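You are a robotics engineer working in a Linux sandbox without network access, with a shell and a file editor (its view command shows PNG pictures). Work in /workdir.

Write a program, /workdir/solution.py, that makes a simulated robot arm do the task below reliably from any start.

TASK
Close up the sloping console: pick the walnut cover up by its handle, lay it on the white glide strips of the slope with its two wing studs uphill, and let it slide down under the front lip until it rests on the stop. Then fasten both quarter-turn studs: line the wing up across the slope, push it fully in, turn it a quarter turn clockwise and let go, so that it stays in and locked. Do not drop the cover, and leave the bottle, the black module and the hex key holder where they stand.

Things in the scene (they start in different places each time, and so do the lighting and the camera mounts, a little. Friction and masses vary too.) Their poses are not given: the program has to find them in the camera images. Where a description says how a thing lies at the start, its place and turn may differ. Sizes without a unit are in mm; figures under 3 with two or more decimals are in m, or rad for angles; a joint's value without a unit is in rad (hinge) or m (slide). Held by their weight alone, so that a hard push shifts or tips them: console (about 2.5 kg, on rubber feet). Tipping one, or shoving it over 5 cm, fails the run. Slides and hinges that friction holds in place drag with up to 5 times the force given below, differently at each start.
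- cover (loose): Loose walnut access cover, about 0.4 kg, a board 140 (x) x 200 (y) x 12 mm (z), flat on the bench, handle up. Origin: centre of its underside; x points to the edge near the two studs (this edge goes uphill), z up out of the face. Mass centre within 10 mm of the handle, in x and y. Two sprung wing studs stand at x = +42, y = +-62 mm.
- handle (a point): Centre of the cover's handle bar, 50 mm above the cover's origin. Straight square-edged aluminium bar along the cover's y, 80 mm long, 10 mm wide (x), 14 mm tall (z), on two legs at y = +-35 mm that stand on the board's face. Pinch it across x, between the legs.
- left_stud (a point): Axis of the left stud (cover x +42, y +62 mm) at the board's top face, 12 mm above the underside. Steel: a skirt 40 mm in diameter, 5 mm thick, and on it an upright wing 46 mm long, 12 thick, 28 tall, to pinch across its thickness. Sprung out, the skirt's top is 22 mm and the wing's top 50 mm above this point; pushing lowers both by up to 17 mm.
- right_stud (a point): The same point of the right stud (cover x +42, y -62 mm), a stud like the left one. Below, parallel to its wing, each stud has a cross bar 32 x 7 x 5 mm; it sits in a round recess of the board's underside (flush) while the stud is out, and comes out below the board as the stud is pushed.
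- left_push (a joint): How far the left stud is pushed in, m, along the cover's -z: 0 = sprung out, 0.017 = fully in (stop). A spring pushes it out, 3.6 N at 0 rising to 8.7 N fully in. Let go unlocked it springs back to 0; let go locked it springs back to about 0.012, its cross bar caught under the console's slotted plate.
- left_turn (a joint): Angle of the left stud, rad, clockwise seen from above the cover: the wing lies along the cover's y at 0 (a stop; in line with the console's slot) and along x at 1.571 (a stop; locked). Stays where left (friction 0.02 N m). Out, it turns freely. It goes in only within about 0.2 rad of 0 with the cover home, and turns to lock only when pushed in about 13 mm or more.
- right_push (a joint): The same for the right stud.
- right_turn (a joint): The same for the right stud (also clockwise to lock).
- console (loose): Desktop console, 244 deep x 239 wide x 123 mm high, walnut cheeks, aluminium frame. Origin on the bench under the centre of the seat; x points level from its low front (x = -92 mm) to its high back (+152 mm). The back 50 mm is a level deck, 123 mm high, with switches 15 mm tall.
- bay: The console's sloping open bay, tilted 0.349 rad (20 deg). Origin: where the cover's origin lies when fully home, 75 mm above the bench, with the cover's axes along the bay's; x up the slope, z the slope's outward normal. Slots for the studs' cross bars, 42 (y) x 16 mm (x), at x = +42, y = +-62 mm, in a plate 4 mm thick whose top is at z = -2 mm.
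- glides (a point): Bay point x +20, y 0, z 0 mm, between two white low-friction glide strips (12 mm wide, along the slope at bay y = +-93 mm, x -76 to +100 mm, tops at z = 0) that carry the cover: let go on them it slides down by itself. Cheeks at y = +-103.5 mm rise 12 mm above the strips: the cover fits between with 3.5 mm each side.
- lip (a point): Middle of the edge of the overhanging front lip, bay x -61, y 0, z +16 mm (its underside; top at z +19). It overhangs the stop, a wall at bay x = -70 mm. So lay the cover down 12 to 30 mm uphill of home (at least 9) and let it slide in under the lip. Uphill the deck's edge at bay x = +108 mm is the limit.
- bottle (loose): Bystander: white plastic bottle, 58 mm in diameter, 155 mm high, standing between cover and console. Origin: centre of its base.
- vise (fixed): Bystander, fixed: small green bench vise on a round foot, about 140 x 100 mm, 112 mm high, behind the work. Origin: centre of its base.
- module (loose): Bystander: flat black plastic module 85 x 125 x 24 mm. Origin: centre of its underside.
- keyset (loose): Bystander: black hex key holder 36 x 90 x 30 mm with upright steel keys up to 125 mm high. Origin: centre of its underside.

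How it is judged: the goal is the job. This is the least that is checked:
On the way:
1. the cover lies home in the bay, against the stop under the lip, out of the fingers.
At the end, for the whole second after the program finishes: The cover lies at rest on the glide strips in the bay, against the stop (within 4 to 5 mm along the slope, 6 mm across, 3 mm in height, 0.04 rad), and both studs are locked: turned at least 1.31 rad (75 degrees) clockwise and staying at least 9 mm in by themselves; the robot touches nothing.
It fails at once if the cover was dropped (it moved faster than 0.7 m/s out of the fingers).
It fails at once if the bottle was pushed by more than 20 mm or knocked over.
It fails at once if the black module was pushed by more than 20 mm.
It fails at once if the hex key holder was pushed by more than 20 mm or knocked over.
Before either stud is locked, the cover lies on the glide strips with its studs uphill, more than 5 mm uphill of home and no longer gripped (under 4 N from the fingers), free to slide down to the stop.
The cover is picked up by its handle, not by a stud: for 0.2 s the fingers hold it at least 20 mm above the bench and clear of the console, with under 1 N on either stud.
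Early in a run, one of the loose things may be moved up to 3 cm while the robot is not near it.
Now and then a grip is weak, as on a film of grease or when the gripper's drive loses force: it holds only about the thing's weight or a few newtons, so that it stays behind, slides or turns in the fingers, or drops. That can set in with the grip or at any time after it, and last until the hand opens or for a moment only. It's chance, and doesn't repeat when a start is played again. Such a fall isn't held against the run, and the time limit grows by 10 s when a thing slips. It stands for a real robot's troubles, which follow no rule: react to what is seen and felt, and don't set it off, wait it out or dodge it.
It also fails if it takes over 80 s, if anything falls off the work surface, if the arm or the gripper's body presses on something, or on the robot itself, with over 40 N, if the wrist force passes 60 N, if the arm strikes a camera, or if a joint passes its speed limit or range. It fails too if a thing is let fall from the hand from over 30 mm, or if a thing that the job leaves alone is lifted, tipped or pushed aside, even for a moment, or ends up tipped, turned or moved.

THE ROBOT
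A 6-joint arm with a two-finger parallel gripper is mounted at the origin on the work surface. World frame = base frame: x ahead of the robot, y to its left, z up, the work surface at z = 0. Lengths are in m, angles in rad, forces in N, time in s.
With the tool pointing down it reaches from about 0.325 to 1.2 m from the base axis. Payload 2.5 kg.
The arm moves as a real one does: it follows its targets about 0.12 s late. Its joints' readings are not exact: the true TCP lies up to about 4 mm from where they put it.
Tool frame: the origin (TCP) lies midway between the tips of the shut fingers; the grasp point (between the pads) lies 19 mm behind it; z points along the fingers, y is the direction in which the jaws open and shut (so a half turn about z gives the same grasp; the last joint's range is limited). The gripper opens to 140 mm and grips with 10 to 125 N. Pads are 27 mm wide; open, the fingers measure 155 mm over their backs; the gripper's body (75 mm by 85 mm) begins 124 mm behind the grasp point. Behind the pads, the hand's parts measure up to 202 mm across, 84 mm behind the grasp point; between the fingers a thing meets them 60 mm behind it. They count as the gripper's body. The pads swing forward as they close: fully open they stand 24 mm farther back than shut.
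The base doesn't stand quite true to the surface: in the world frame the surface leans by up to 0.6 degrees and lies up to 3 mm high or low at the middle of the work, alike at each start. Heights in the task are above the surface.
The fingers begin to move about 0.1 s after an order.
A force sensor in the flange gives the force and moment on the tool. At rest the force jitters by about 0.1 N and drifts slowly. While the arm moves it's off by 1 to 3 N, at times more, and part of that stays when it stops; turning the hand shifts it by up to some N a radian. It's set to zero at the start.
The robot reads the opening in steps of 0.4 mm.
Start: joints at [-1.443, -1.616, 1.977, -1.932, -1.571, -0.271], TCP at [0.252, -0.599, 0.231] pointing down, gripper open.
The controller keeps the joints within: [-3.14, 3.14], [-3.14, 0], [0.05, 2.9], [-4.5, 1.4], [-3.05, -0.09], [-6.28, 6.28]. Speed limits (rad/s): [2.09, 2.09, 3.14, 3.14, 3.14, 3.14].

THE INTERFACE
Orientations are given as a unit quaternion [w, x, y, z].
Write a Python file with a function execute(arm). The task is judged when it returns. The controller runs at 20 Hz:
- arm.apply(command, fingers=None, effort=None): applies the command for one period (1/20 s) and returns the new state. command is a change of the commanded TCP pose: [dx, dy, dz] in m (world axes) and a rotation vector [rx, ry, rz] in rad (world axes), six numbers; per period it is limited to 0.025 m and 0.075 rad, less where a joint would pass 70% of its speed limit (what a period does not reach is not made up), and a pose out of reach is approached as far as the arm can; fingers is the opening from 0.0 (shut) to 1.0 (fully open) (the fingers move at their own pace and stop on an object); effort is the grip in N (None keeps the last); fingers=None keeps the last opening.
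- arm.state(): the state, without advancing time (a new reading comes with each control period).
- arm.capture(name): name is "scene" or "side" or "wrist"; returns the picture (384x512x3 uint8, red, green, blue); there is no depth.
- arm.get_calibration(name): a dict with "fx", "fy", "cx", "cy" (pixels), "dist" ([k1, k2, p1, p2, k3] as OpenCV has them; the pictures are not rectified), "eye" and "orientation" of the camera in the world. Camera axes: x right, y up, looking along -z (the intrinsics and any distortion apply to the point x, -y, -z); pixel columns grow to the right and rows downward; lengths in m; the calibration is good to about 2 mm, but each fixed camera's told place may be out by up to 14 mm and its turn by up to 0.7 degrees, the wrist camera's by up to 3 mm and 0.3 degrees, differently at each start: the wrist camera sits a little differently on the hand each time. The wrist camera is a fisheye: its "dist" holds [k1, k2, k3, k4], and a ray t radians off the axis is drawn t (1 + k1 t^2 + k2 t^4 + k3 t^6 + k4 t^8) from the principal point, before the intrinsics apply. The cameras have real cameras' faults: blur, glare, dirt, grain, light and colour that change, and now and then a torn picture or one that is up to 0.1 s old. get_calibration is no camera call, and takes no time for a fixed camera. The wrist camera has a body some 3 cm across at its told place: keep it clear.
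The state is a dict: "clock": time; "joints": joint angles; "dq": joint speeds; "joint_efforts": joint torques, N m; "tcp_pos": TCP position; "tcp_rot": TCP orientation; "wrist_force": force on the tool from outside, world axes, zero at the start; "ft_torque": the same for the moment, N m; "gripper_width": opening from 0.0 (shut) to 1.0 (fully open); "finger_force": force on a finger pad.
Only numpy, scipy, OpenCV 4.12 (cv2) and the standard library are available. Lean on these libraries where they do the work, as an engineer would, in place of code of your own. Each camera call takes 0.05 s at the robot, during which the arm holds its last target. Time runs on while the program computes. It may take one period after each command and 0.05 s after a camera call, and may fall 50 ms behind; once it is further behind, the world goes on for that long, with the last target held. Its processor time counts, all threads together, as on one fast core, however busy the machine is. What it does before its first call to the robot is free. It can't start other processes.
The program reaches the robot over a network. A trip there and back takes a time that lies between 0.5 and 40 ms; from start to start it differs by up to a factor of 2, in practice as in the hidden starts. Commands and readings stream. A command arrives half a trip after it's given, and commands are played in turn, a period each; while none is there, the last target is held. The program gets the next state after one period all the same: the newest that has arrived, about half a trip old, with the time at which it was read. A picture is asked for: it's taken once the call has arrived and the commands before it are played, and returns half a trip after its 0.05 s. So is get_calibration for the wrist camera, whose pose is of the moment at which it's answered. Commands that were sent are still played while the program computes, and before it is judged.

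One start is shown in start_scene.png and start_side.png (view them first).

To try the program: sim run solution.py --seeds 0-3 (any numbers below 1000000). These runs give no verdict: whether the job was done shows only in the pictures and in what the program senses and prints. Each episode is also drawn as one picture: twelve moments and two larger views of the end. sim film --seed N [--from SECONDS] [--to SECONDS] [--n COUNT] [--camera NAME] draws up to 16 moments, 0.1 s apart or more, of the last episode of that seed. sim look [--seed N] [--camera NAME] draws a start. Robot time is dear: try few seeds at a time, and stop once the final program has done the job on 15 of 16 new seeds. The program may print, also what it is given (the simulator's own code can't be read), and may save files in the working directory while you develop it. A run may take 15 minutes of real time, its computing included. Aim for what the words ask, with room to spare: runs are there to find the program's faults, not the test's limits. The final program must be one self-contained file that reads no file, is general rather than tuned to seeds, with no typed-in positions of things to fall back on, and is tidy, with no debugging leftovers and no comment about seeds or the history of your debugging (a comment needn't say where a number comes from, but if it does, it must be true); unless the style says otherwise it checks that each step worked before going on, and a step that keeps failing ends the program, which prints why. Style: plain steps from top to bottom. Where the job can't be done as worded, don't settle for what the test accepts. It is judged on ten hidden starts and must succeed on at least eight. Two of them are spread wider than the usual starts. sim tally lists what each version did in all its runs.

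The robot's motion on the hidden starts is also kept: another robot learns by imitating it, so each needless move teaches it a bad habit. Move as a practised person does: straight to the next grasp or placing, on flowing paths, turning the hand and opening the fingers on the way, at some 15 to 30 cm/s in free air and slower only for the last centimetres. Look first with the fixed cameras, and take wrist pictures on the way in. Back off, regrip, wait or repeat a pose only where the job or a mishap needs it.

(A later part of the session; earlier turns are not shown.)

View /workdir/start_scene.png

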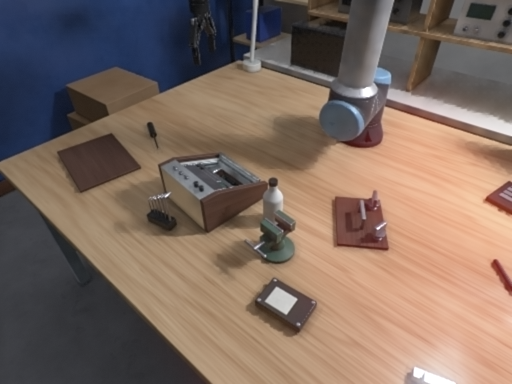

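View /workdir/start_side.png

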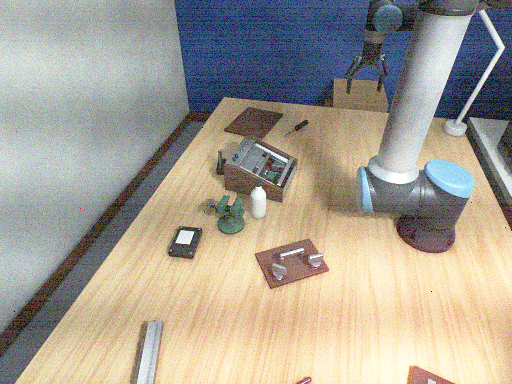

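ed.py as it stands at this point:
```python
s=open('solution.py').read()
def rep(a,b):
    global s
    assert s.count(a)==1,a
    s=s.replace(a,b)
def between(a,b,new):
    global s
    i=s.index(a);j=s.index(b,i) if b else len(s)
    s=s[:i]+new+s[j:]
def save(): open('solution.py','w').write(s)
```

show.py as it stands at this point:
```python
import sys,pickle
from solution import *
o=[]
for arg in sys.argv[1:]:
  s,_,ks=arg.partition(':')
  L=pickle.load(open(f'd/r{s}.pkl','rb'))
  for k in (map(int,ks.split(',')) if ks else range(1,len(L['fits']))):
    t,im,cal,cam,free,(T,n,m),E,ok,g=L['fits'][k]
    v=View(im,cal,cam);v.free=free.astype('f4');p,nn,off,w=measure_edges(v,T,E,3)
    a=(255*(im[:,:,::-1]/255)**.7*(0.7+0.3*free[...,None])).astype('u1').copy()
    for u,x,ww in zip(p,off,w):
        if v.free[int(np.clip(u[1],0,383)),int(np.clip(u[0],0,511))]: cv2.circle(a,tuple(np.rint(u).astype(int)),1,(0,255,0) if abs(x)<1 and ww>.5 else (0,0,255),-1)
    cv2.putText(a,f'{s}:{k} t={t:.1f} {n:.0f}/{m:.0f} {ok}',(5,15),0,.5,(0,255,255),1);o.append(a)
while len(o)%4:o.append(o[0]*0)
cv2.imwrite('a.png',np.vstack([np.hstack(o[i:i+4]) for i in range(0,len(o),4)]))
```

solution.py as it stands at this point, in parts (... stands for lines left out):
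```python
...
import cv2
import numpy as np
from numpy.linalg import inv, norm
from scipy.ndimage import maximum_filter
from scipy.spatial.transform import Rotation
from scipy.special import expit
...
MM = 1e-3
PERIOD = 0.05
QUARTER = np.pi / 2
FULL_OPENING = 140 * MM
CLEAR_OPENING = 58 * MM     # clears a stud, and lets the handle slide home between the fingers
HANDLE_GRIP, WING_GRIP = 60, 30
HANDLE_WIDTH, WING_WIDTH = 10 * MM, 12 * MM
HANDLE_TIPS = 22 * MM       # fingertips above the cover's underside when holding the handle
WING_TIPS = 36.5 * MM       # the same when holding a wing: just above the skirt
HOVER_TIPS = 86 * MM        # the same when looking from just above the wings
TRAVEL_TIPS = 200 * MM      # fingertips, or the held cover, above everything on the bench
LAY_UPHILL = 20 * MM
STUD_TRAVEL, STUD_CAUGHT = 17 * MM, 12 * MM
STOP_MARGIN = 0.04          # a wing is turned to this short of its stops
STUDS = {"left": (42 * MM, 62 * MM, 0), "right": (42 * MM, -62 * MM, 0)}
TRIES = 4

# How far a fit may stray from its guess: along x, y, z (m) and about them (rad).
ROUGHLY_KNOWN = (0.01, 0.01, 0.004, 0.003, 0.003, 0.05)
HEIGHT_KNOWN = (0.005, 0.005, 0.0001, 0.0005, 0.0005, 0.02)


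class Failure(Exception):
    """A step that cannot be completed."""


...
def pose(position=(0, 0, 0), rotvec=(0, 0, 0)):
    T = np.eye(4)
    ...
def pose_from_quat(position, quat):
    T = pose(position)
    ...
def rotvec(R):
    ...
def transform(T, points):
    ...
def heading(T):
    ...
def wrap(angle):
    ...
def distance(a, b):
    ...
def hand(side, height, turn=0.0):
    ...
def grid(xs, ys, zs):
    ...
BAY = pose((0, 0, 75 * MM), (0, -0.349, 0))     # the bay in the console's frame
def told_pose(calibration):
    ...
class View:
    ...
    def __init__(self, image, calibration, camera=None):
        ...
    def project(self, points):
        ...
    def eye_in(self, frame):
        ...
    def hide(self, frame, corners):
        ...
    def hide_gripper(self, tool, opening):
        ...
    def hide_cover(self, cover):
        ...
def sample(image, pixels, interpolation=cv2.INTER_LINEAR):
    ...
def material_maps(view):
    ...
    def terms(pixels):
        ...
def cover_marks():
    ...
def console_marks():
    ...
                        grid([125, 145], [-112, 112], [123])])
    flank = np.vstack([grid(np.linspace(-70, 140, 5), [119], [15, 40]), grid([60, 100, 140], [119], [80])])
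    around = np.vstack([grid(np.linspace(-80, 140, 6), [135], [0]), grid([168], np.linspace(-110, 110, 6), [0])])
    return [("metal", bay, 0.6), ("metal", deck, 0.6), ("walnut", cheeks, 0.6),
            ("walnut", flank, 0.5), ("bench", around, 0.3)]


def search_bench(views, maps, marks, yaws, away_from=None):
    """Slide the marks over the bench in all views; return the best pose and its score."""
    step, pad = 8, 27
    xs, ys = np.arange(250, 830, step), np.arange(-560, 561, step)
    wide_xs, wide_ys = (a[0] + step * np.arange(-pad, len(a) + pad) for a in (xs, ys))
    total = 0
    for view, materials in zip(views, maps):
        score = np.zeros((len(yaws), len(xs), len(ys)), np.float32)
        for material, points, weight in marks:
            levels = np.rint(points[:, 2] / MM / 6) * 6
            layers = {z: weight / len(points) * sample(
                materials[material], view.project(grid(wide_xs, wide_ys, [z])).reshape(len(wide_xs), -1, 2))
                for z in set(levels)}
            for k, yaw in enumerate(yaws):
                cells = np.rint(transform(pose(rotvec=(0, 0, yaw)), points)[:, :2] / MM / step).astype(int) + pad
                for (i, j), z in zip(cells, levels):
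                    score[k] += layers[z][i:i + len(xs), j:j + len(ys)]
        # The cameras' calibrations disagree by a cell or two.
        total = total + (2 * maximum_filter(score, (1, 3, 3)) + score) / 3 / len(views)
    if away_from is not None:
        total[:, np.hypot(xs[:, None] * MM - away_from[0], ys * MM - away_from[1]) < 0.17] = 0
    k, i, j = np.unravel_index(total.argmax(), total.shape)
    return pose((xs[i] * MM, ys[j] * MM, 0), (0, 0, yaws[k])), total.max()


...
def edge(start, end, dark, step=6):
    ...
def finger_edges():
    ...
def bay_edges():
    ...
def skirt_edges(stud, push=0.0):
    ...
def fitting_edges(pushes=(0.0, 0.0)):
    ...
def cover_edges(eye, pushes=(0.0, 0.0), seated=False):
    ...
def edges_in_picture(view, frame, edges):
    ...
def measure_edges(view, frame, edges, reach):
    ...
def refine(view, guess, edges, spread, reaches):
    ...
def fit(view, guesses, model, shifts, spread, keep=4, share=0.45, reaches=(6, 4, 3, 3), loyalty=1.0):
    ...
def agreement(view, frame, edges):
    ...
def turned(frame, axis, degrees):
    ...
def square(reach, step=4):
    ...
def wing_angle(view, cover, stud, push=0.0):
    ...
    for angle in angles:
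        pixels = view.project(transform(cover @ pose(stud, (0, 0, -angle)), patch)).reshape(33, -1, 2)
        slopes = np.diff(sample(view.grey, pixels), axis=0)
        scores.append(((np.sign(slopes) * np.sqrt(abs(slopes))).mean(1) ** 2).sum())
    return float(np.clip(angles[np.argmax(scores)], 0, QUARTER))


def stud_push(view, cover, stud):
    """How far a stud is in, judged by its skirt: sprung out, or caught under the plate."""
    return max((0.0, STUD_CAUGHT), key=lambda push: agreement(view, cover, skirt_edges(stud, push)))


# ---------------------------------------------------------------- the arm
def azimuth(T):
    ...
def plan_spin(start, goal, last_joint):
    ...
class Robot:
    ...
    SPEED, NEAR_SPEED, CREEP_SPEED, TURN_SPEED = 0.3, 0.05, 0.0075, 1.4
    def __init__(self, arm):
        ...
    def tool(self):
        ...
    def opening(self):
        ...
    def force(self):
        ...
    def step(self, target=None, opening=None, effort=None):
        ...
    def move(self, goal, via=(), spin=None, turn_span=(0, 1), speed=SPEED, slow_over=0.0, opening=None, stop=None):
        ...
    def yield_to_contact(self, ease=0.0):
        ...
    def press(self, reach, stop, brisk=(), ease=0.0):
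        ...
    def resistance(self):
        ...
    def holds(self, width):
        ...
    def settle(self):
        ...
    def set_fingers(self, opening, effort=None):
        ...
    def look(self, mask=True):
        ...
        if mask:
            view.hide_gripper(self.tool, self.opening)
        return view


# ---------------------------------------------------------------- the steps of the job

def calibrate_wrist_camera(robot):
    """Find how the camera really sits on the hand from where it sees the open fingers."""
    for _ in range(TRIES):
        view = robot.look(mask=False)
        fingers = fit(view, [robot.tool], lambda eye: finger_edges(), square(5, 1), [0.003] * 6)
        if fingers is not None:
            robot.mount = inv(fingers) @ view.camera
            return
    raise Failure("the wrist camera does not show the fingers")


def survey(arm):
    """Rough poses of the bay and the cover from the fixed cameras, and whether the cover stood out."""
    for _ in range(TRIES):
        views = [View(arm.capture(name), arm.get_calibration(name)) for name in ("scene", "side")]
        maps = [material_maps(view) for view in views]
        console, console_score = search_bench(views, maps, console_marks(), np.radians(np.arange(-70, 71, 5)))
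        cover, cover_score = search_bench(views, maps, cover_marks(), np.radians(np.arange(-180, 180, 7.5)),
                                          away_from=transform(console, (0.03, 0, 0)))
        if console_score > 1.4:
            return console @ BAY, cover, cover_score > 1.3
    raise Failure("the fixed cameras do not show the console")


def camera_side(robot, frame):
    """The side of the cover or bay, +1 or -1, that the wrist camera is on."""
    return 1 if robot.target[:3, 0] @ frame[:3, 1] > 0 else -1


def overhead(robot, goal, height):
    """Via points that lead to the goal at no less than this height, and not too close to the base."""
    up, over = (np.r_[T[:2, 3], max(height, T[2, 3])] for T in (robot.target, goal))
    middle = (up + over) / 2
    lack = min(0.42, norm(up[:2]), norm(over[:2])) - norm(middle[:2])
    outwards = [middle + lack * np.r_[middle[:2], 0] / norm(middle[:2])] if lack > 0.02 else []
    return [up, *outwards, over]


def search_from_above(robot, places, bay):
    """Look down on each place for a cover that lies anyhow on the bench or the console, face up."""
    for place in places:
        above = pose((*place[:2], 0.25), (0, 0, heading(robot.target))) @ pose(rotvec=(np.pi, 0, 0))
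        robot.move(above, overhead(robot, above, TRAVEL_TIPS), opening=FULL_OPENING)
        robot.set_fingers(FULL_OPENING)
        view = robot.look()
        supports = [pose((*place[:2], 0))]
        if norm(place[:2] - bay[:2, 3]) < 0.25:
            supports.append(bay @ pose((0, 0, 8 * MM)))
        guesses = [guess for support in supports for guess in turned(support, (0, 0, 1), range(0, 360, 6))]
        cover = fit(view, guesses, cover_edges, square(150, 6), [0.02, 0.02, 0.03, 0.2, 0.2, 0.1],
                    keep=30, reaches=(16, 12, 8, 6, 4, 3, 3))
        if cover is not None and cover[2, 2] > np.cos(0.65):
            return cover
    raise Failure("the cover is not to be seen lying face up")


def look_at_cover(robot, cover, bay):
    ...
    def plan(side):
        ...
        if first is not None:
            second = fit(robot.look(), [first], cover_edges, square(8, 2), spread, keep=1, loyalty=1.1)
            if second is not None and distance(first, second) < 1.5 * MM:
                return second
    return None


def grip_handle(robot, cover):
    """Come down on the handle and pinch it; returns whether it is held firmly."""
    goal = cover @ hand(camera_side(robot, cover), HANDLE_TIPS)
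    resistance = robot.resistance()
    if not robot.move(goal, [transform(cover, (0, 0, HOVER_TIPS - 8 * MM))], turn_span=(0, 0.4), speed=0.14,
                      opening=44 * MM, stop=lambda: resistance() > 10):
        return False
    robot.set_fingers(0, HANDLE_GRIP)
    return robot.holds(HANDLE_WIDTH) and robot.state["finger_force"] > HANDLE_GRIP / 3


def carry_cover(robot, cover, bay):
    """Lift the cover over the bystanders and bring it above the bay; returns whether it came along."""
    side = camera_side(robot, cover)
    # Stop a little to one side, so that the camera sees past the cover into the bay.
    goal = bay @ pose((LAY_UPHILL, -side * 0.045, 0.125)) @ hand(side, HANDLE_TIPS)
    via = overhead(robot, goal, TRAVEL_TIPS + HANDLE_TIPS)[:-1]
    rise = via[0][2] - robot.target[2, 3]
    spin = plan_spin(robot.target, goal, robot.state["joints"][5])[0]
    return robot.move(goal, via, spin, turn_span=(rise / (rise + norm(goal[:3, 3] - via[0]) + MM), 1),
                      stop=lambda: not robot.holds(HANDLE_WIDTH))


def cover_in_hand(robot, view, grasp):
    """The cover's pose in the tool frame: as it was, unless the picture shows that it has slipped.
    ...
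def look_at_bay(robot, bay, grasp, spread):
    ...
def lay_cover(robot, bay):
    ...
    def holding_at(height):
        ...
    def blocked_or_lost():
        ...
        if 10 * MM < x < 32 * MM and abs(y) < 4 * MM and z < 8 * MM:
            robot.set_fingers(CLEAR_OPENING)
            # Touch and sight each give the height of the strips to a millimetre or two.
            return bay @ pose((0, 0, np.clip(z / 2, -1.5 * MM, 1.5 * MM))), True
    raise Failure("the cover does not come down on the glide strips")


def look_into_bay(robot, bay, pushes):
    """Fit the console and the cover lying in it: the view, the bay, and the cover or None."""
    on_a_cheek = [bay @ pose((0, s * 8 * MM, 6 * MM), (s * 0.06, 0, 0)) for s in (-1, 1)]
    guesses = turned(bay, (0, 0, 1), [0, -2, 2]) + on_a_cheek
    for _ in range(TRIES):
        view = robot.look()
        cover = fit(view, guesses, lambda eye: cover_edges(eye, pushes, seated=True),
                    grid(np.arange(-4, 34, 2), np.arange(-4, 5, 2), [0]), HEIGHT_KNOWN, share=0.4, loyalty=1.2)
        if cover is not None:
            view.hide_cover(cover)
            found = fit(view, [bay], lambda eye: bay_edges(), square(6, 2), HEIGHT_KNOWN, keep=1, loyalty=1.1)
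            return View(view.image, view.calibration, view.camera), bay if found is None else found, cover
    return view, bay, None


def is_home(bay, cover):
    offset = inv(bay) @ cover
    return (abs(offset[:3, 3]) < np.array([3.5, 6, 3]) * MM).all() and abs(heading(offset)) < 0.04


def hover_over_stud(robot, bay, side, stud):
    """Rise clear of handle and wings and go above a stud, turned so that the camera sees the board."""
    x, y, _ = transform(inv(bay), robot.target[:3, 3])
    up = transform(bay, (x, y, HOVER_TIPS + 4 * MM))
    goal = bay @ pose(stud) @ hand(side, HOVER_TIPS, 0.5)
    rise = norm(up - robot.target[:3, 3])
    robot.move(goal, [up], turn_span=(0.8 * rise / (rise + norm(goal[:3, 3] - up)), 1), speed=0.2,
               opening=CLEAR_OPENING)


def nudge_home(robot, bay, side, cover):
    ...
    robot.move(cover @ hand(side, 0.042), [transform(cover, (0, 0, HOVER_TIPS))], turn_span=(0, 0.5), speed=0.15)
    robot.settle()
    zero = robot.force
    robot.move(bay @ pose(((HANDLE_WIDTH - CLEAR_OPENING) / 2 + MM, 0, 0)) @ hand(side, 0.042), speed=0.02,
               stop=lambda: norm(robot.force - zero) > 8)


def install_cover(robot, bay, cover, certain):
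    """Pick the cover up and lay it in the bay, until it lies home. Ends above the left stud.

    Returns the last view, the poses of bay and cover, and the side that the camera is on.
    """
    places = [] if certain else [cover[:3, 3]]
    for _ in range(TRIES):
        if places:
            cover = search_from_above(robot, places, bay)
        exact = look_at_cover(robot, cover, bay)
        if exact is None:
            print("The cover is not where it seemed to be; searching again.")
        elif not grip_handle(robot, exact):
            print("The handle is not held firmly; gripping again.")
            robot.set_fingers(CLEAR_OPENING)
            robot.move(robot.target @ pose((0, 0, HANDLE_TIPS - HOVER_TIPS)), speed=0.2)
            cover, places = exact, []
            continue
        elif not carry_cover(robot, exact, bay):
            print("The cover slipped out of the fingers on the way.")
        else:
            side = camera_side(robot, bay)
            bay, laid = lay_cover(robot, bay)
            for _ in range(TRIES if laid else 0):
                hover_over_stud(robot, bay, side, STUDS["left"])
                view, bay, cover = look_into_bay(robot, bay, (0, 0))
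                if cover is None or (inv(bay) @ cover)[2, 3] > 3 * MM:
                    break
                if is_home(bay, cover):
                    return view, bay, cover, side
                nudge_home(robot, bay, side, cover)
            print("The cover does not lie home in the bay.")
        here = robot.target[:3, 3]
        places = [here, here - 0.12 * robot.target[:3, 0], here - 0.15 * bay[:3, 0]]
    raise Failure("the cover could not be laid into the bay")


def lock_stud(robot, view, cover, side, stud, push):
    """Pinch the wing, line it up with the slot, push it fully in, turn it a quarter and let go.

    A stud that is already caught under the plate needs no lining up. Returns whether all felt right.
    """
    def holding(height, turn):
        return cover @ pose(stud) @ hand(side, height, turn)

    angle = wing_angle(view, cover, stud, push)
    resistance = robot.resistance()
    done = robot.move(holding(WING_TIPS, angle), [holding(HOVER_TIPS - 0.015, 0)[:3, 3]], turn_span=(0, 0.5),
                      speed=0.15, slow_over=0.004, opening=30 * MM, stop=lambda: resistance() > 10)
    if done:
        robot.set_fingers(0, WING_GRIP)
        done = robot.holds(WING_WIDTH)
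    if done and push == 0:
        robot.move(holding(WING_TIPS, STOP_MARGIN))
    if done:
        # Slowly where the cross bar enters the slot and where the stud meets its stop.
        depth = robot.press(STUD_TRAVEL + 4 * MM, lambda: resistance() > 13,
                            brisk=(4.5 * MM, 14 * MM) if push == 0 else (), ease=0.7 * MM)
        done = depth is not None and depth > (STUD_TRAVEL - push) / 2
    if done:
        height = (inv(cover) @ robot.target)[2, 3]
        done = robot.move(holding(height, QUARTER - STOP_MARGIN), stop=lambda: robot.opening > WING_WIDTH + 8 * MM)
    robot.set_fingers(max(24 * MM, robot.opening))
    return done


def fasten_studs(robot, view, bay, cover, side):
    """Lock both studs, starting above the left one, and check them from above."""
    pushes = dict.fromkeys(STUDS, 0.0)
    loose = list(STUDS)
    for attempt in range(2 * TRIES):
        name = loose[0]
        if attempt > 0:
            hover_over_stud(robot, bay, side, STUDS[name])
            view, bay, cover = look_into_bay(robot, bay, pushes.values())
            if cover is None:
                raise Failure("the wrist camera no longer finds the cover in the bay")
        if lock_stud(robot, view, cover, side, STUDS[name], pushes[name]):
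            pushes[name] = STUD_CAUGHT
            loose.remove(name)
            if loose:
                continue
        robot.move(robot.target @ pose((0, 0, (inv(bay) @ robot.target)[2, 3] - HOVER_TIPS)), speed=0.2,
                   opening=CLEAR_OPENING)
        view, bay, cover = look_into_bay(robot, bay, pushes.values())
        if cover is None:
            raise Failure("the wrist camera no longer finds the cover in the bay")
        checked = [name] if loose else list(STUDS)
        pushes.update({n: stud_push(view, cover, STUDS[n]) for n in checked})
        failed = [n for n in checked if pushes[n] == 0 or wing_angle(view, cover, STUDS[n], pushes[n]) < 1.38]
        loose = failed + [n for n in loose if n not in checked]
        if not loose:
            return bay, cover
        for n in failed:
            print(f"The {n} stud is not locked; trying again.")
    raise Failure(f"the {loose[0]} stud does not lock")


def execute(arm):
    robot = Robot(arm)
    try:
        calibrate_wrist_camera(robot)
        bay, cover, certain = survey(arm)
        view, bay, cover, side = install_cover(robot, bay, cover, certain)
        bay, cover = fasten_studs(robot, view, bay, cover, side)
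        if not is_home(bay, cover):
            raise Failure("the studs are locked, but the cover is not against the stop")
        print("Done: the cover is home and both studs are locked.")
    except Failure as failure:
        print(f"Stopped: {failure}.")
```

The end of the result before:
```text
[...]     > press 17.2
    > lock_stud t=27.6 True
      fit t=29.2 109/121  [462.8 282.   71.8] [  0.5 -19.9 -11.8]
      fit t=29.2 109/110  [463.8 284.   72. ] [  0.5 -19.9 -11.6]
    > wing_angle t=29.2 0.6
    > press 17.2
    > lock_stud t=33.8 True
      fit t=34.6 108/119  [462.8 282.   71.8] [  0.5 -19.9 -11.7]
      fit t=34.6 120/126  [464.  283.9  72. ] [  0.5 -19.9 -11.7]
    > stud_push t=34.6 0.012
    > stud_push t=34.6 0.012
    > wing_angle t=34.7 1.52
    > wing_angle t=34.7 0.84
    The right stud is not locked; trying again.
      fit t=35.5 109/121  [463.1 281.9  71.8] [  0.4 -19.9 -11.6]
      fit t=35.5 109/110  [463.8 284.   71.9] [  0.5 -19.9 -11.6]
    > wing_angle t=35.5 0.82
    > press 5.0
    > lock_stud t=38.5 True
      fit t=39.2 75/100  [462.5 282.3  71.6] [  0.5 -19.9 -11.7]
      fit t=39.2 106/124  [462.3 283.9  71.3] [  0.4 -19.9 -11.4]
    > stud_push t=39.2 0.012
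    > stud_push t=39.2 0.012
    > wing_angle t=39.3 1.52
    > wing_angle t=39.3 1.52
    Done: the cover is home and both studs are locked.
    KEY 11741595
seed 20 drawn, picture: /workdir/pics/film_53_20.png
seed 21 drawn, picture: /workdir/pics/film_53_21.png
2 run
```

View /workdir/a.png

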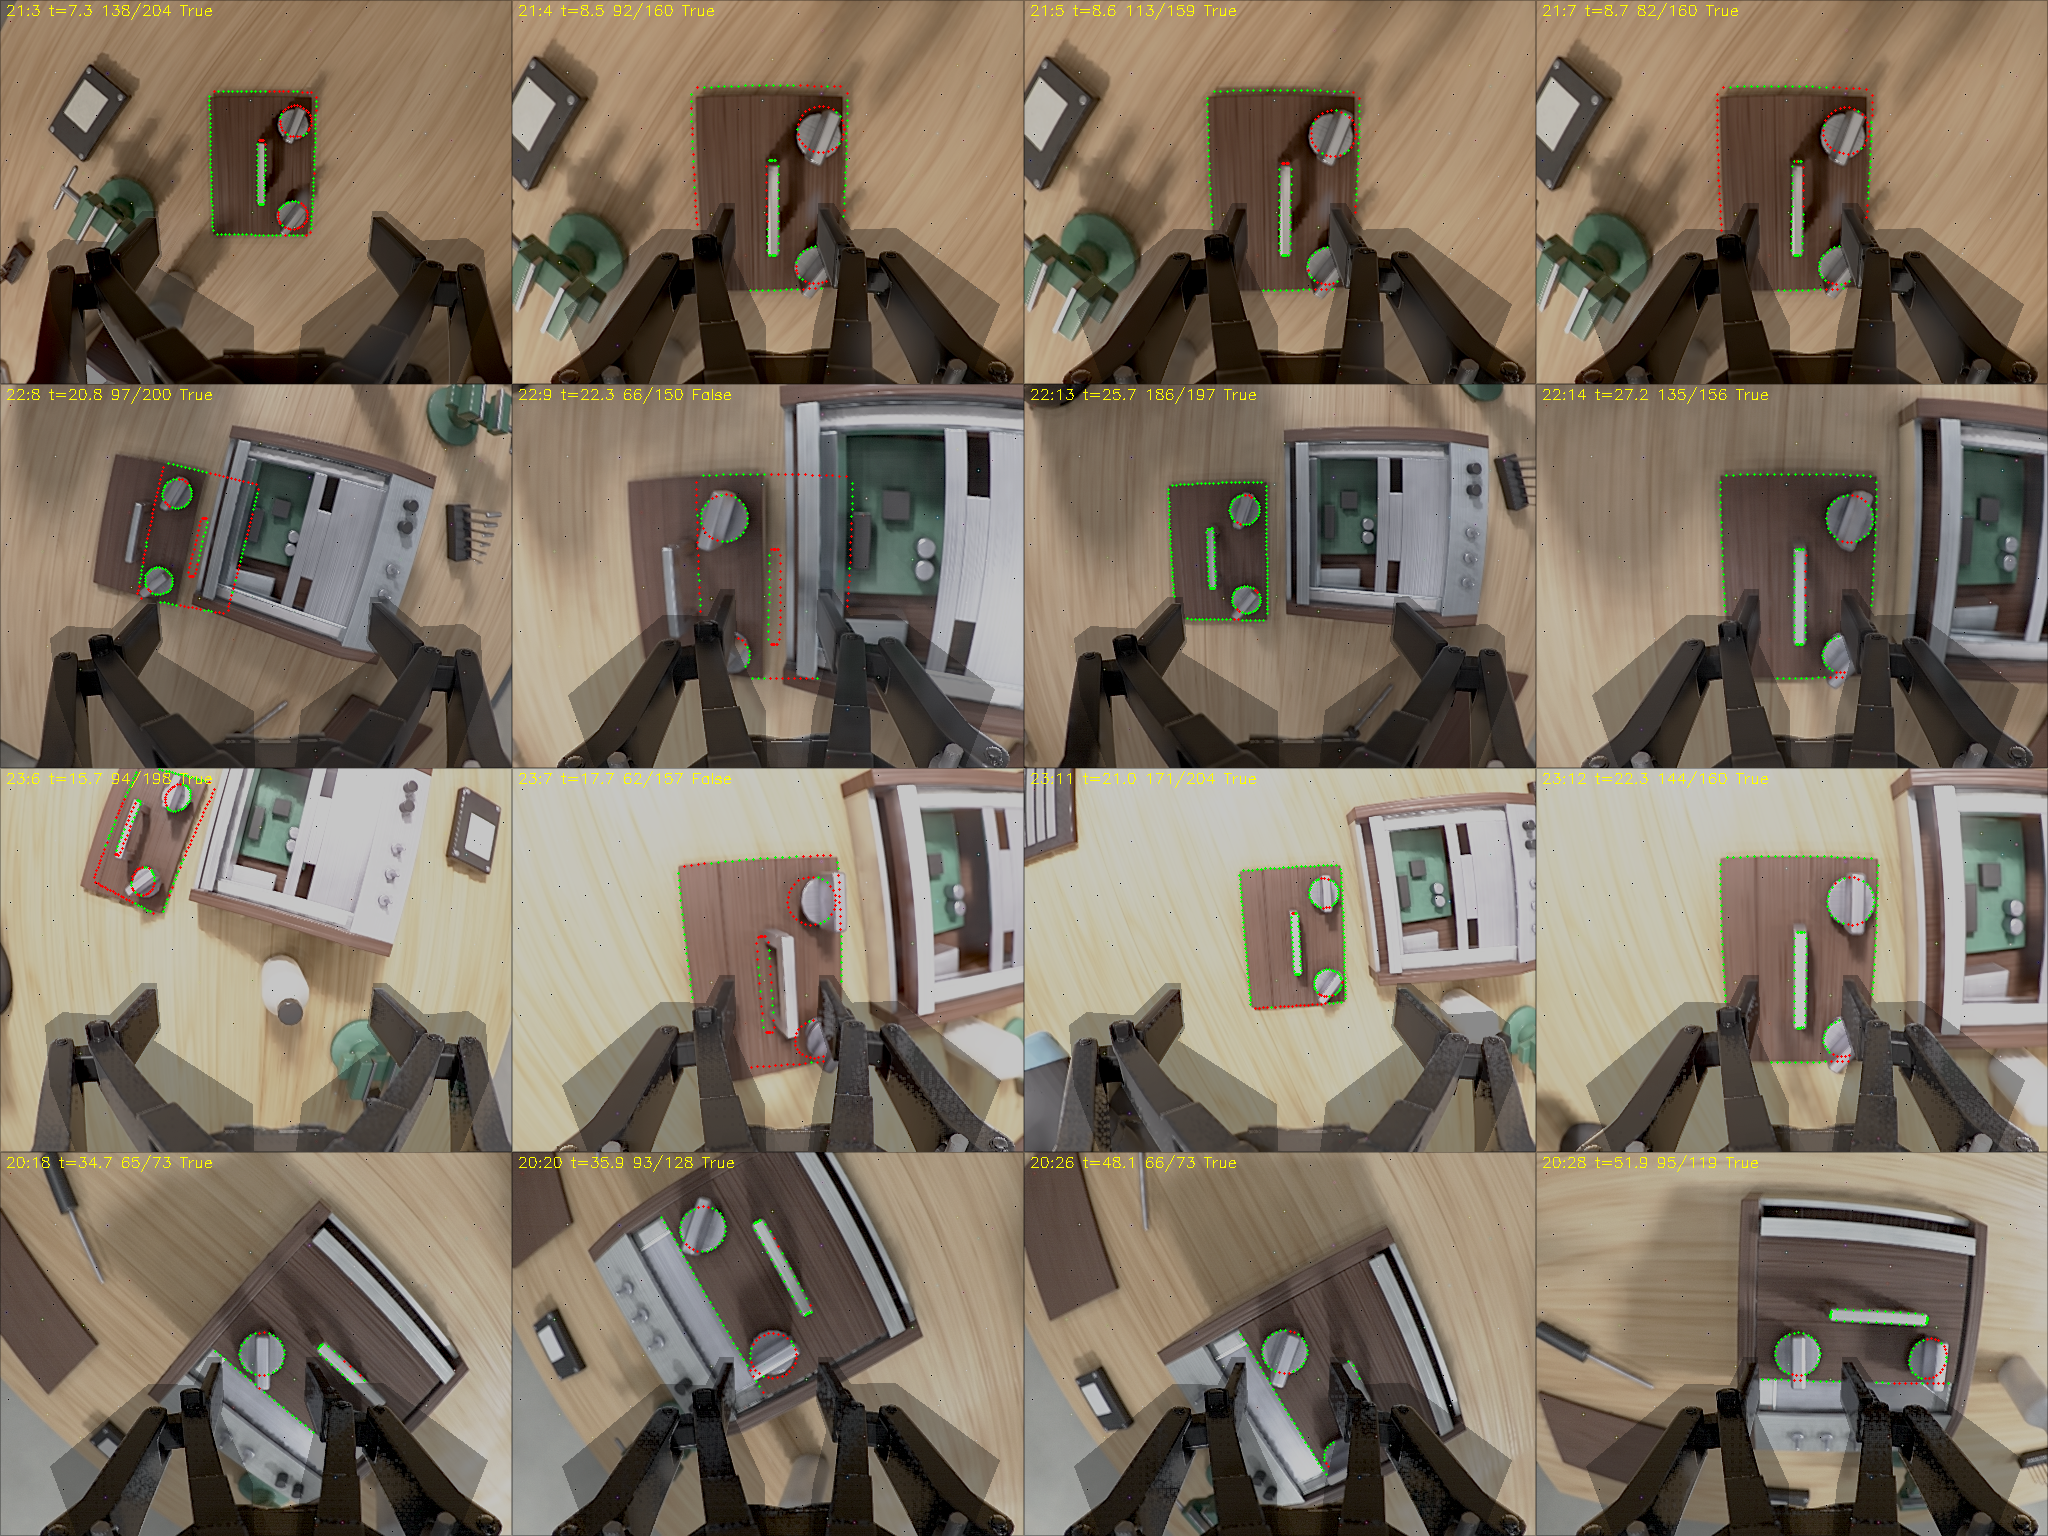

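```bash
cd /workdir; cat > t9.py <<'E'
import pickle,glob
from solution import *
import solution
np.set_printoptions(precision=1,suppress=True,linewidth=220)
D=[]
for s in [3,4,5,6]+list(range(8,24)):
    L=pickle.load(open(f'd/r{s}.pkl','rb'))
    for k in [1]+[4]*(s==21):
        t,im,cal,cam,free,(T,n,m),E,ok,g=L['fits'][k]
        if k==4: T=L['fits'][2][5][0]
        v=View(im,cal,cam);v.free=free.astype('f4');D.append((s,v,T))
A=np.array([[1,*T[:2,3]] for s,v,T in D]);z=np.array([T[2,3] for s,v,T in D]);k=np.linalg.lstsq(A,z,rcond=None)[0];print(k*1e3,(z-A@k)*1e3)
rng=np.random.default_rng(0);F=fitting_edges()
for name,model,kw in [('plain',cover_edges,{}),('x2',lambda e:np.vstack([cover_edges(e),F]),{}),('x3',lambda e:np.vstack([cover_edges(e),F,F]),{}),('x2 r4',lambda e:np.vstack([cover_edges(e),F]),dict(reaches=(4,3,3,2.5)))]:
    out=[];sh=[]
    for (s,v,T),zz in zip(D,A@k):
        e=[]
        for dz in (-.006,.004,.008):
            g=pose((*(T[:2,3]+rng.uniform(-.02,.02,2)),zz+dz),(0,0,heading(T)+rng.uniform(-.1,.1)))
            r=fit(v,turned(g,(0,0,1),range(-9,10,3)),model,square(28),[0.01,0.01,0.005,.003,.003,.05],**kw)
            e.append(99 if r is None else (r[2,3]-zz)*1e3)
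        out.append(max(e,key=abs))
    print(name,np.array(out))
E
python3 t9.py
```

```text
[-6.   5.1 -6.8] [-0.6 -0.9  0.   0.2 -0.2 -0.2 -0.5  0.3  1.8  0.3 -0.7  0.1 -0.1  0.2 -0.3  0.  -0.9  0.6  0.6  0.6 -0.4]
plain [-0.8 -1.   0.4  0.2 -0.3  1.5 -0.6  0.4  1.9  0.3 -0.8  0.2 -0.2  0.4 -0.4 -0.2 -1.1  0.8  0.4  0.6 -0.5]
x2 [-0.7 -0.9 -0.3  0.4  0.1  0.3 -0.3  0.7  1.9  0.7 -0.7  0.2 -0.1  0.3 -0.4  0.1 -0.9  0.7  0.5  0.9 -0.3]
x3 [-0.5 -0.9  0.3  0.5  0.2  0.3 -0.2  0.8  2.   0.9 -0.6  0.2  0.2  0.3 -0.4  0.2 -0.8  0.7  0.5  1.1  0.5]
x2 r4 [-0.9 99.   1.   0.5  0.3  3.  -0.3  0.7  2.   1.  -0.7  0.3 -0.2 -0.3 -0.4 -0.1 -0.9  0.7  0.5  0.9 -0.4]
```

```bash
cd /workdir; python3 - <<'E'
from ed import *
rep('np.arange(250, 830, step)','np.arange(194, 830, step)')
rep('''HEIGHT_KNOWN = (''','''LYING_ANYHOW = (0.02, 0.02, 0.03, 0.2, 0.2, 0.1)
HEIGHT_KNOWN = (''')
between('def stud_push(','\n\n# ------','''def stud_push(view, cover, stud, believed):
    """How far a stud is in, sprung out or caught under the plate: as believed, unless its skirt says otherwise."""
    other = STUD_CAUGHT - believed
    for_believed, for_other = (agreement(view, cover, skirt_edges(stud, push)) for push in (believed, other))
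    return other if for_other > for_believed + 3 else believed
''')
between('def calibrate_wrist_camera(','def camera_side(','''def calibrate_wrist_camera(robot):
    """Find how the camera really sits on the hand from where it sees the open fingers."""
    for _ in range(TRIES):
        view = robot.look(mask=False)
        fingers = fit(view, [robot.tool], lambda eye: finger_edges(), square(5, 1), [0.003] * 6)
        if fingers is not None:
            robot.mount = inv(fingers) @ view.camera
            return
    print("The fingers do not stand out in the wrist picture; using the camera's told place.")


def look_over_bench(arm):
    """The views of the fixed cameras, each with its material maps."""
    views = [View(arm.capture(name), arm.get_calibration(name)) for name in ("scene", "side")]
    return [(view, material_maps(view)) for view in views]


def spot_cover(sights, bay):
    """The rough pose of the cover on the bench, and whether it stands out clearly."""
    cover, score = search_bench(sights, cover_marks(), np.radians(np.arange(-180, 180, 7.5)),
                                away_from=transform(bay, (0.03, 0, 0)))
    return cover, score > 1.35


def survey(robot):
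    """Rough poses of the bay and the cover."""
    for _ in range(TRIES):
        sights = look_over_bench(robot.arm)
        console, score = search_bench(sights, console_marks(), np.radians(np.arange(-70, 71, 5)))
        if score > 1.4:
            bay = console @ BAY
            cover, clear = spot_cover(sights, bay)
            return bay, cover if clear else search_from_above(robot, [cover[:3, 3], bay[:3, 3] * (1, -1, 1)], bay)
    raise Failure("the fixed cameras do not show the console")


''')
rep('def search_bench(views, maps, marks','def search_bench(sights, marks')
rep('in zip(views, maps):','in sights:')
rep('/ 3 / len(views)','/ 3 / len(sights)')
between('def search_from_above(','def grip_handle(','''def fit_seated_cover(view, bay, pushes=(0.0, 0.0), share=0.4):
    """The pose of the cover if it lies in the bay, on the strips or with one edge on a cheek."""
    on_a_cheek = [bay @ pose((0, s * 8 * MM, 6 * MM), (s * 0.06, 0, 0)) for s in (-1, 1)]
    return fit(view, turned(bay, (0, 0, 1), [0, -2, 2]) + on_a_cheek, lambda eye: cover_edges(eye, pushes, seated=True),
               grid(np.arange(-4, 34, 2), np.arange(-4, 5, 2), [0]), HEIGHT_KNOWN, share=share, loyalty=1.2)


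def fit_stray_cover(view, place, bay):
    """The pose of a face-up cover about this place: in the bay, flat on the bench, or leaning on something."""
    def every_way(support):
        return turned(support, (0, 0, 1), range(0, 360, 6))

    cover = fit_seated_cover(view, bay, share=0.6)
    if cover is None:
        cover = fit(view, every_way(pose((*place[:2], 0))), cover_edges, square(216, 6), ROUGHLY_KNOWN,
                    keep=10, share=0.6, reaches=(8, 6, 4, 3, 3))
    if cover is None:
        guesses = every_way(pose((*place[:2], 0.025))) + every_way(bay @ pose((0, 0, 0.012)))
        rough = fit(view, guesses, cover_edges, square(150, 6), LYING_ANYHOW,
                    keep=30, share=0.25, reaches=(16, 12, 8, 6, 4, 3))
        if rough is not None:
            leans = grid([0, -200, 200], [0, -200, 200], [0])
            guesses = [rough @ pose((0, 0, z), lean) for z in (0, -0.02, 0.02) for lean in leans]
            cover = fit(view, guesses, cover_edges, square(24, 3), LYING_ANYHOW,
                        keep=27, share=0.55, reaches=(8, 6, 4, 3, 3))
    return cover if cover is not None and cover[2, 2] > np.cos(0.65) else None


def search_from_above(robot, places, bay):
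    """Look down on one place after another until the cover is found."""
    for place in places:
        place = place[:2] * max(1, 0.38 / norm(place[:2]))
        above = pose((*place, 0.25), (0, 0, heading(robot.target))) @ pose(rotvec=(np.pi, 0, 0))
        robot.move(above, overhead(robot, above, TRAVEL_TIPS), opening=FULL_OPENING)
        robot.set_fingers(FULL_OPENING)
        cover = fit_stray_cover(robot.look(), place, bay)
        if cover is not None:
            return cover
    raise Failure("the cover is not to be seen lying face up")


def find_lost_cover(robot, bay):
    """Search where the fixed cameras show it, below the hand, and where it would slide off the console."""
    robot.settle()
    cover, clear = spot_cover(look_over_bench(robot.arm), bay)
    below = robot.target[:3, 3]
    places = [below, transform(bay, (-0.15, 0, 0)), below - 0.15 * robot.target[:3, 0]]
    return search_from_above(robot, [cover[:3, 3], *places] if clear else places, bay)


def approach_cover(robot, cover, bay):
    """Go just above the cover, with the camera on the side that needs the least turning."""
    def plan(side):
        above = cover @ hand(side, HOVER_TIPS)
        joint = robot.state["joints"][5]
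        spin, at_cover = plan_spin(robot.target, above, joint)
        at_bay = plan_spin(above, bay @ hand(side, 0), at_cover)[1]
        return abs(at_cover - joint) + abs(at_bay - at_cover), above, spin

    _, above, spin = min(map(plan, (1, -1)), key=lambda option: option[0])
    robot.move(above, overhead(robot, above, TRAVEL_TIPS)[1:], spin, turn_span=(0, 0.9), opening=CLEAR_OPENING)


def look_at_cover(robot, cover):
    """The cover's exact pose, if two pictures in a row agree on it; they do not while it is being moved."""
    spread = ROUGHLY_KNOWN if cover[2, 2] > 0.999 else (0.01, 0.01, 0.005, 0.05, 0.05, 0.05)
    guesses = turned(cover, (0, 0, 1), np.add.outer([0, 180], sorted(range(-15, 16, 3), key=abs)).ravel())
    for _ in range(TRIES):
        first = fit(robot.look(), guesses, cover_edges, square(56), spread)
        if first is not None:
            second = fit(robot.look(), [first], cover_edges, square(8, 2), spread, keep=1, loyalty=1.1)
            if second is not None and distance(first, second) < 1.5 * MM:
                return second
    return None


''')
between('def grip_handle(','def carry_cover(','''def grip_handle(robot, cover):
    """From just above the cover, pinch its handle. Returns the cover's pose once it is held firmly, or None."""
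    for _ in range(TRIES):
        cover = look_at_cover(robot, cover)
        if cover is None:
            break
        side = camera_side(robot, cover)
        resistance = robot.resistance()
        if robot.move(cover @ hand(side, HANDLE_TIPS), [transform(cover, (0, 0, HOVER_TIPS - 8 * MM))],
                      turn_span=(0, 0.4), speed=0.14, opening=44 * MM, stop=lambda: resistance() > 10):
            robot.set_fingers(0, HANDLE_GRIP)
            if robot.holds(HANDLE_WIDTH) and robot.state["finger_force"] > HANDLE_GRIP / 3:
                return cover
        print("The handle is not held firmly; gripping again.")
        robot.set_fingers(CLEAR_OPENING)
        robot.move(cover @ hand(side, HOVER_TIPS), speed=0.2)
    return None


''')
between('def look_into_bay(','def hover_over_stud(','''def look_into_bay(robot, bay, pushes=(0.0, 0.0)):
    """Fit the cover lying in the bay, and the bay anew: returns the view, the bay, and the cover or None."""
    for _ in range(TRIES):
        view = robot.look()
        cover = fit_seated_cover(view, bay, pushes)
        if cover is not None:
            around = View(view.image, view.calibration, view.camera)
            around.hide_gripper(robot.tool, robot.opening)
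            around.hide_cover(cover)
            found = fit(around, [bay], lambda eye: bay_edges(), square(6, 2), HEIGHT_KNOWN, keep=1, loyalty=1.1)
            return view, bay if found is None else found, cover
    return view, bay, None


def on_strips(bay, cover, uphill=0.04):
    """Whether the cover lies between the cheeks, studs uphill, within `uphill` of the stop."""
    offset = inv(bay) @ cover
    return (abs(offset[:3, 3]) < (uphill, 6 * MM, 3 * MM)).all() and abs(heading(offset)) < 0.06


def is_home(bay, cover):
    return on_strips(bay, cover, 3.5 * MM) and abs(heading(inv(bay) @ cover)) < 0.04


''')
between('    x, y, _ = transform(inv(bay), robot.target','    goal = bay @ pose(stud)','''    x, y, z = transform(inv(bay), robot.target[:3, 3])
    up = transform(bay, (x, y, max(z, HOVER_TIPS + 4 * MM)))
''')
rep('norm(goal[:3, 3] - up)), 1)','norm(goal[:3, 3] - up) + MM), 1)')
between('def install_cover(','def lock_stud(','''def bring_cover(robot, bay, cover):
    """Pick the cover up and lay it on the strips. Returns the bay's pose and whether that worked."""
    approach_cover(robot, cover, bay)
    cover = grip_handle(robot, cover)
    if cover is None or not carry_cover(robot, cover, bay):
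        return bay, False
    return lay_cover(robot, bay)


def install_cover(robot, bay, cover):
    """Get the cover home in the bay. Ends above the left stud.

    Returns the last view, the poses of bay and cover, and the side that the camera is on.
    """
    for _ in range(TRIES):
        bay, laid = (bay, True) if on_strips(bay, cover) else bring_cover(robot, bay, cover)
        side = camera_side(robot, bay)
        for _ in range(TRIES if laid else 0):
            hover_over_stud(robot, bay, side, STUDS["left"])
            view, bay, cover = look_into_bay(robot, bay)
            if cover is None or not on_strips(bay, cover):
                break
            if is_home(bay, cover):
                return view, bay, cover, side
            print("The cover has stuck on the strips; nudging it down.")
            nudge_home(robot, bay, side, cover)
        print("The cover was missed, lost or badly laid; looking for it.")
        cover = find_lost_cover(robot, bay)
    raise Failure("the cover could not be laid into the bay")


''')
between('def fasten_studs(','def execute(','''def fasten_studs(robot, view, bay, cover, side):
    """Lock both studs, starting above the left one, and check them from above."""
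    def look():
        seen = look_into_bay(robot, bay, pushes.values())
        if seen[2] is None:
            raise Failure("the wrist camera no longer finds the cover in the bay")
        return seen

    pushes = dict.fromkeys(STUDS, 0.0)
    loose = list(STUDS)
    for attempt in range(2 * TRIES):
        name = loose.pop(0)
        if attempt > 0:
            hover_over_stud(robot, bay, side, STUDS[name])
            view, bay, cover = look()
            pushes[name] = stud_push(view, cover, STUDS[name], pushes[name])
        turned_fully = lock_stud(robot, view, cover, side, STUDS[name], pushes[name])
        if turned_fully:
            pushes[name] = STUD_CAUGHT
            if loose:
                continue

        # After the last stud both are in sight; after a mishap only the one below the hand.
        robot.move(robot.target @ pose((0, 0, (inv(bay) @ robot.target)[2, 3] - HOVER_TIPS)), speed=0.2,
                   opening=CLEAR_OPENING)
        view, bay, cover = look()
        for checked in STUDS if turned_fully else [name]:
            pushes[checked] = stud_push(view, cover, STUDS[checked], pushes[checked])
            if pushes[checked] == 0 or wing_angle(view, cover, STUDS[checked], STUD_CAUGHT) < 1.38:
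                print(f"The {checked} stud is not locked; trying again.")
                loose.insert(0, checked)
        if not loose:
            return bay, cover
    raise Failure(f"the {loose[0]} stud does not lock")


''')
rep('''        bay, cover, certain = survey(arm)
        view, bay, cover, side = install_cover(robot, bay, cover, certain)''','''        bay, cover = survey(robot)
        view, bay, cover, side = install_cover(robot, bay, cover)''')
save()
E
cat > t10.py <<'E'
import pickle,time
from solution import *
np.set_printoptions(precision=1,suppress=True,linewidth=220)
for s,k in [(20,3),(21,3),(22,8),(22,13),(23,5),(23,6),(23,11)]:
    L=pickle.load(open(f'd/r{s}.pkl','rb'));t,im,cal,cam,free,(T,n,m),E,ok,g=L['fits'][k]
    bay=L['fits'][-1][5][0];v=View(im,cal,cam);v.free=free.astype('f4');t0=time.time()
    r=fit_stray_cover(v,g[0][:3,3],bay);print(s,k,round(time.time()-t0,1),None if r is None else (r[:3,3]*1e3,np.degrees(rotvec(r))))
# margins of the bench search, and the push test's margins
for s in [3,4,5,6]+list(range(8,20)):
    L=pickle.load(open(f'd/r{s}.pkl','rb'));vs=[View(im,L[n]) for n,im,_ in L['pics'] if n!='wrist'][:2];si=[(v,material_maps(v)) for v in vs]
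    bay=L['fits'][-1][5][0];c,sc=search_bench(si,cover_marks(),np.radians(np.arange(-180,180,7.5)),away_from=transform(bay,(.03,0,0)))
    t,im,cal,cam,free,(T,n,m),E,ok,g=L['fits'][-2];v=View(im,cal,cam);v.free=free.astype('f4')
    a=[[round(agreement(v,T,skirt_edges(st,p))) for p in (0,.012)] for st in STUDS.values()]
    t,im,cal,cam,free,(T,n,m),E,ok,g=L['fits'][-4];v=View(im,cal,cam);v.free=free.astype('f4')
    print(s,round(sc,2),round(distance(c,L['fits'][2][5][0])*1e3),'locked',a,'out',[round(agreement(v,T,skirt_edges(STUDS['right'],p))) for p in (0,.012)])
E
python3 t10.py; python3 show.py 20:0 18:0 12:0 4:0
```

View /workdir/a.png

```text
20 3 3.7 (array([484.2, 277.4,  -5.2]), array([ -0.1,   0.1, 120.4]))
21 3 3.7 (array([ 517.8, -236.6,   -0.7]), array([  -0. ,   -0.1, -144.8]))
22 8 3.7 (array([ 304.5, -331. ,   -1.8]), array([-0.1, -0. ,  3.7]))
22 13 4.0 (array([ 305. , -330.9,   -2.2]), array([-0. , -0.1,  3.5]))
23 5 3.9 (array([359.8, 226.2,  -5. ]), array([ -0.1,  -0.1, -17.2]))
23 6 3.9 (array([360.1, 226.1,  -4.6]), array([ -0. ,  -0.1, -17.4]))
23 11 3.2 (array([358.7, 226.3,  -4.6]), array([ -0. ,   0. , -17.1]))
3 1.79 5 locked [[3, 17], [6, 25]] out [25, 8]
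4 1.64 2 locked [[4, 16], [6, 25]] out [26, 8]
5 1.65 23 locked [[4, 17], [7, 25]] out [26, 7]
6 1.58 14 locked [[4, 18], [7, 23]] out [22, 8]
8 1.75 17 locked [[3, 15], [4, 22]] out [25, 10]
9 1.81 17 locked [[4, 15], [8, 25]] out [23, 9]
10 1.83 24 locked [[6, 16], [6, 23]] out [25, 10]
11 1.59 21 locked [[5, 16], [5, 24]] out [25, 10]
12 1.7 14 locked [[5, 20], [6, 26]] out [26, 7]
13 1.89 7 locked [[5, 17], [7, 25]] out [24, 9]
14 1.88 11 locked [[4, 18], [6, 26]] out [24, 5]
15 1.8 36 locked [[5, 11], [8, 24]] out [22, 11]
16 1.57 30 locked [[3, 16], [6, 25]] out [25, 7]
17 1.52 11 locked [[5, 16], [7, 26]] out [25, 9]
18 1.82 17 locked [[5, 17], [5, 25]] out [24, 7]
19 1.8 12 locked [[3, 17], [5, 25]] out [25, 5]
```

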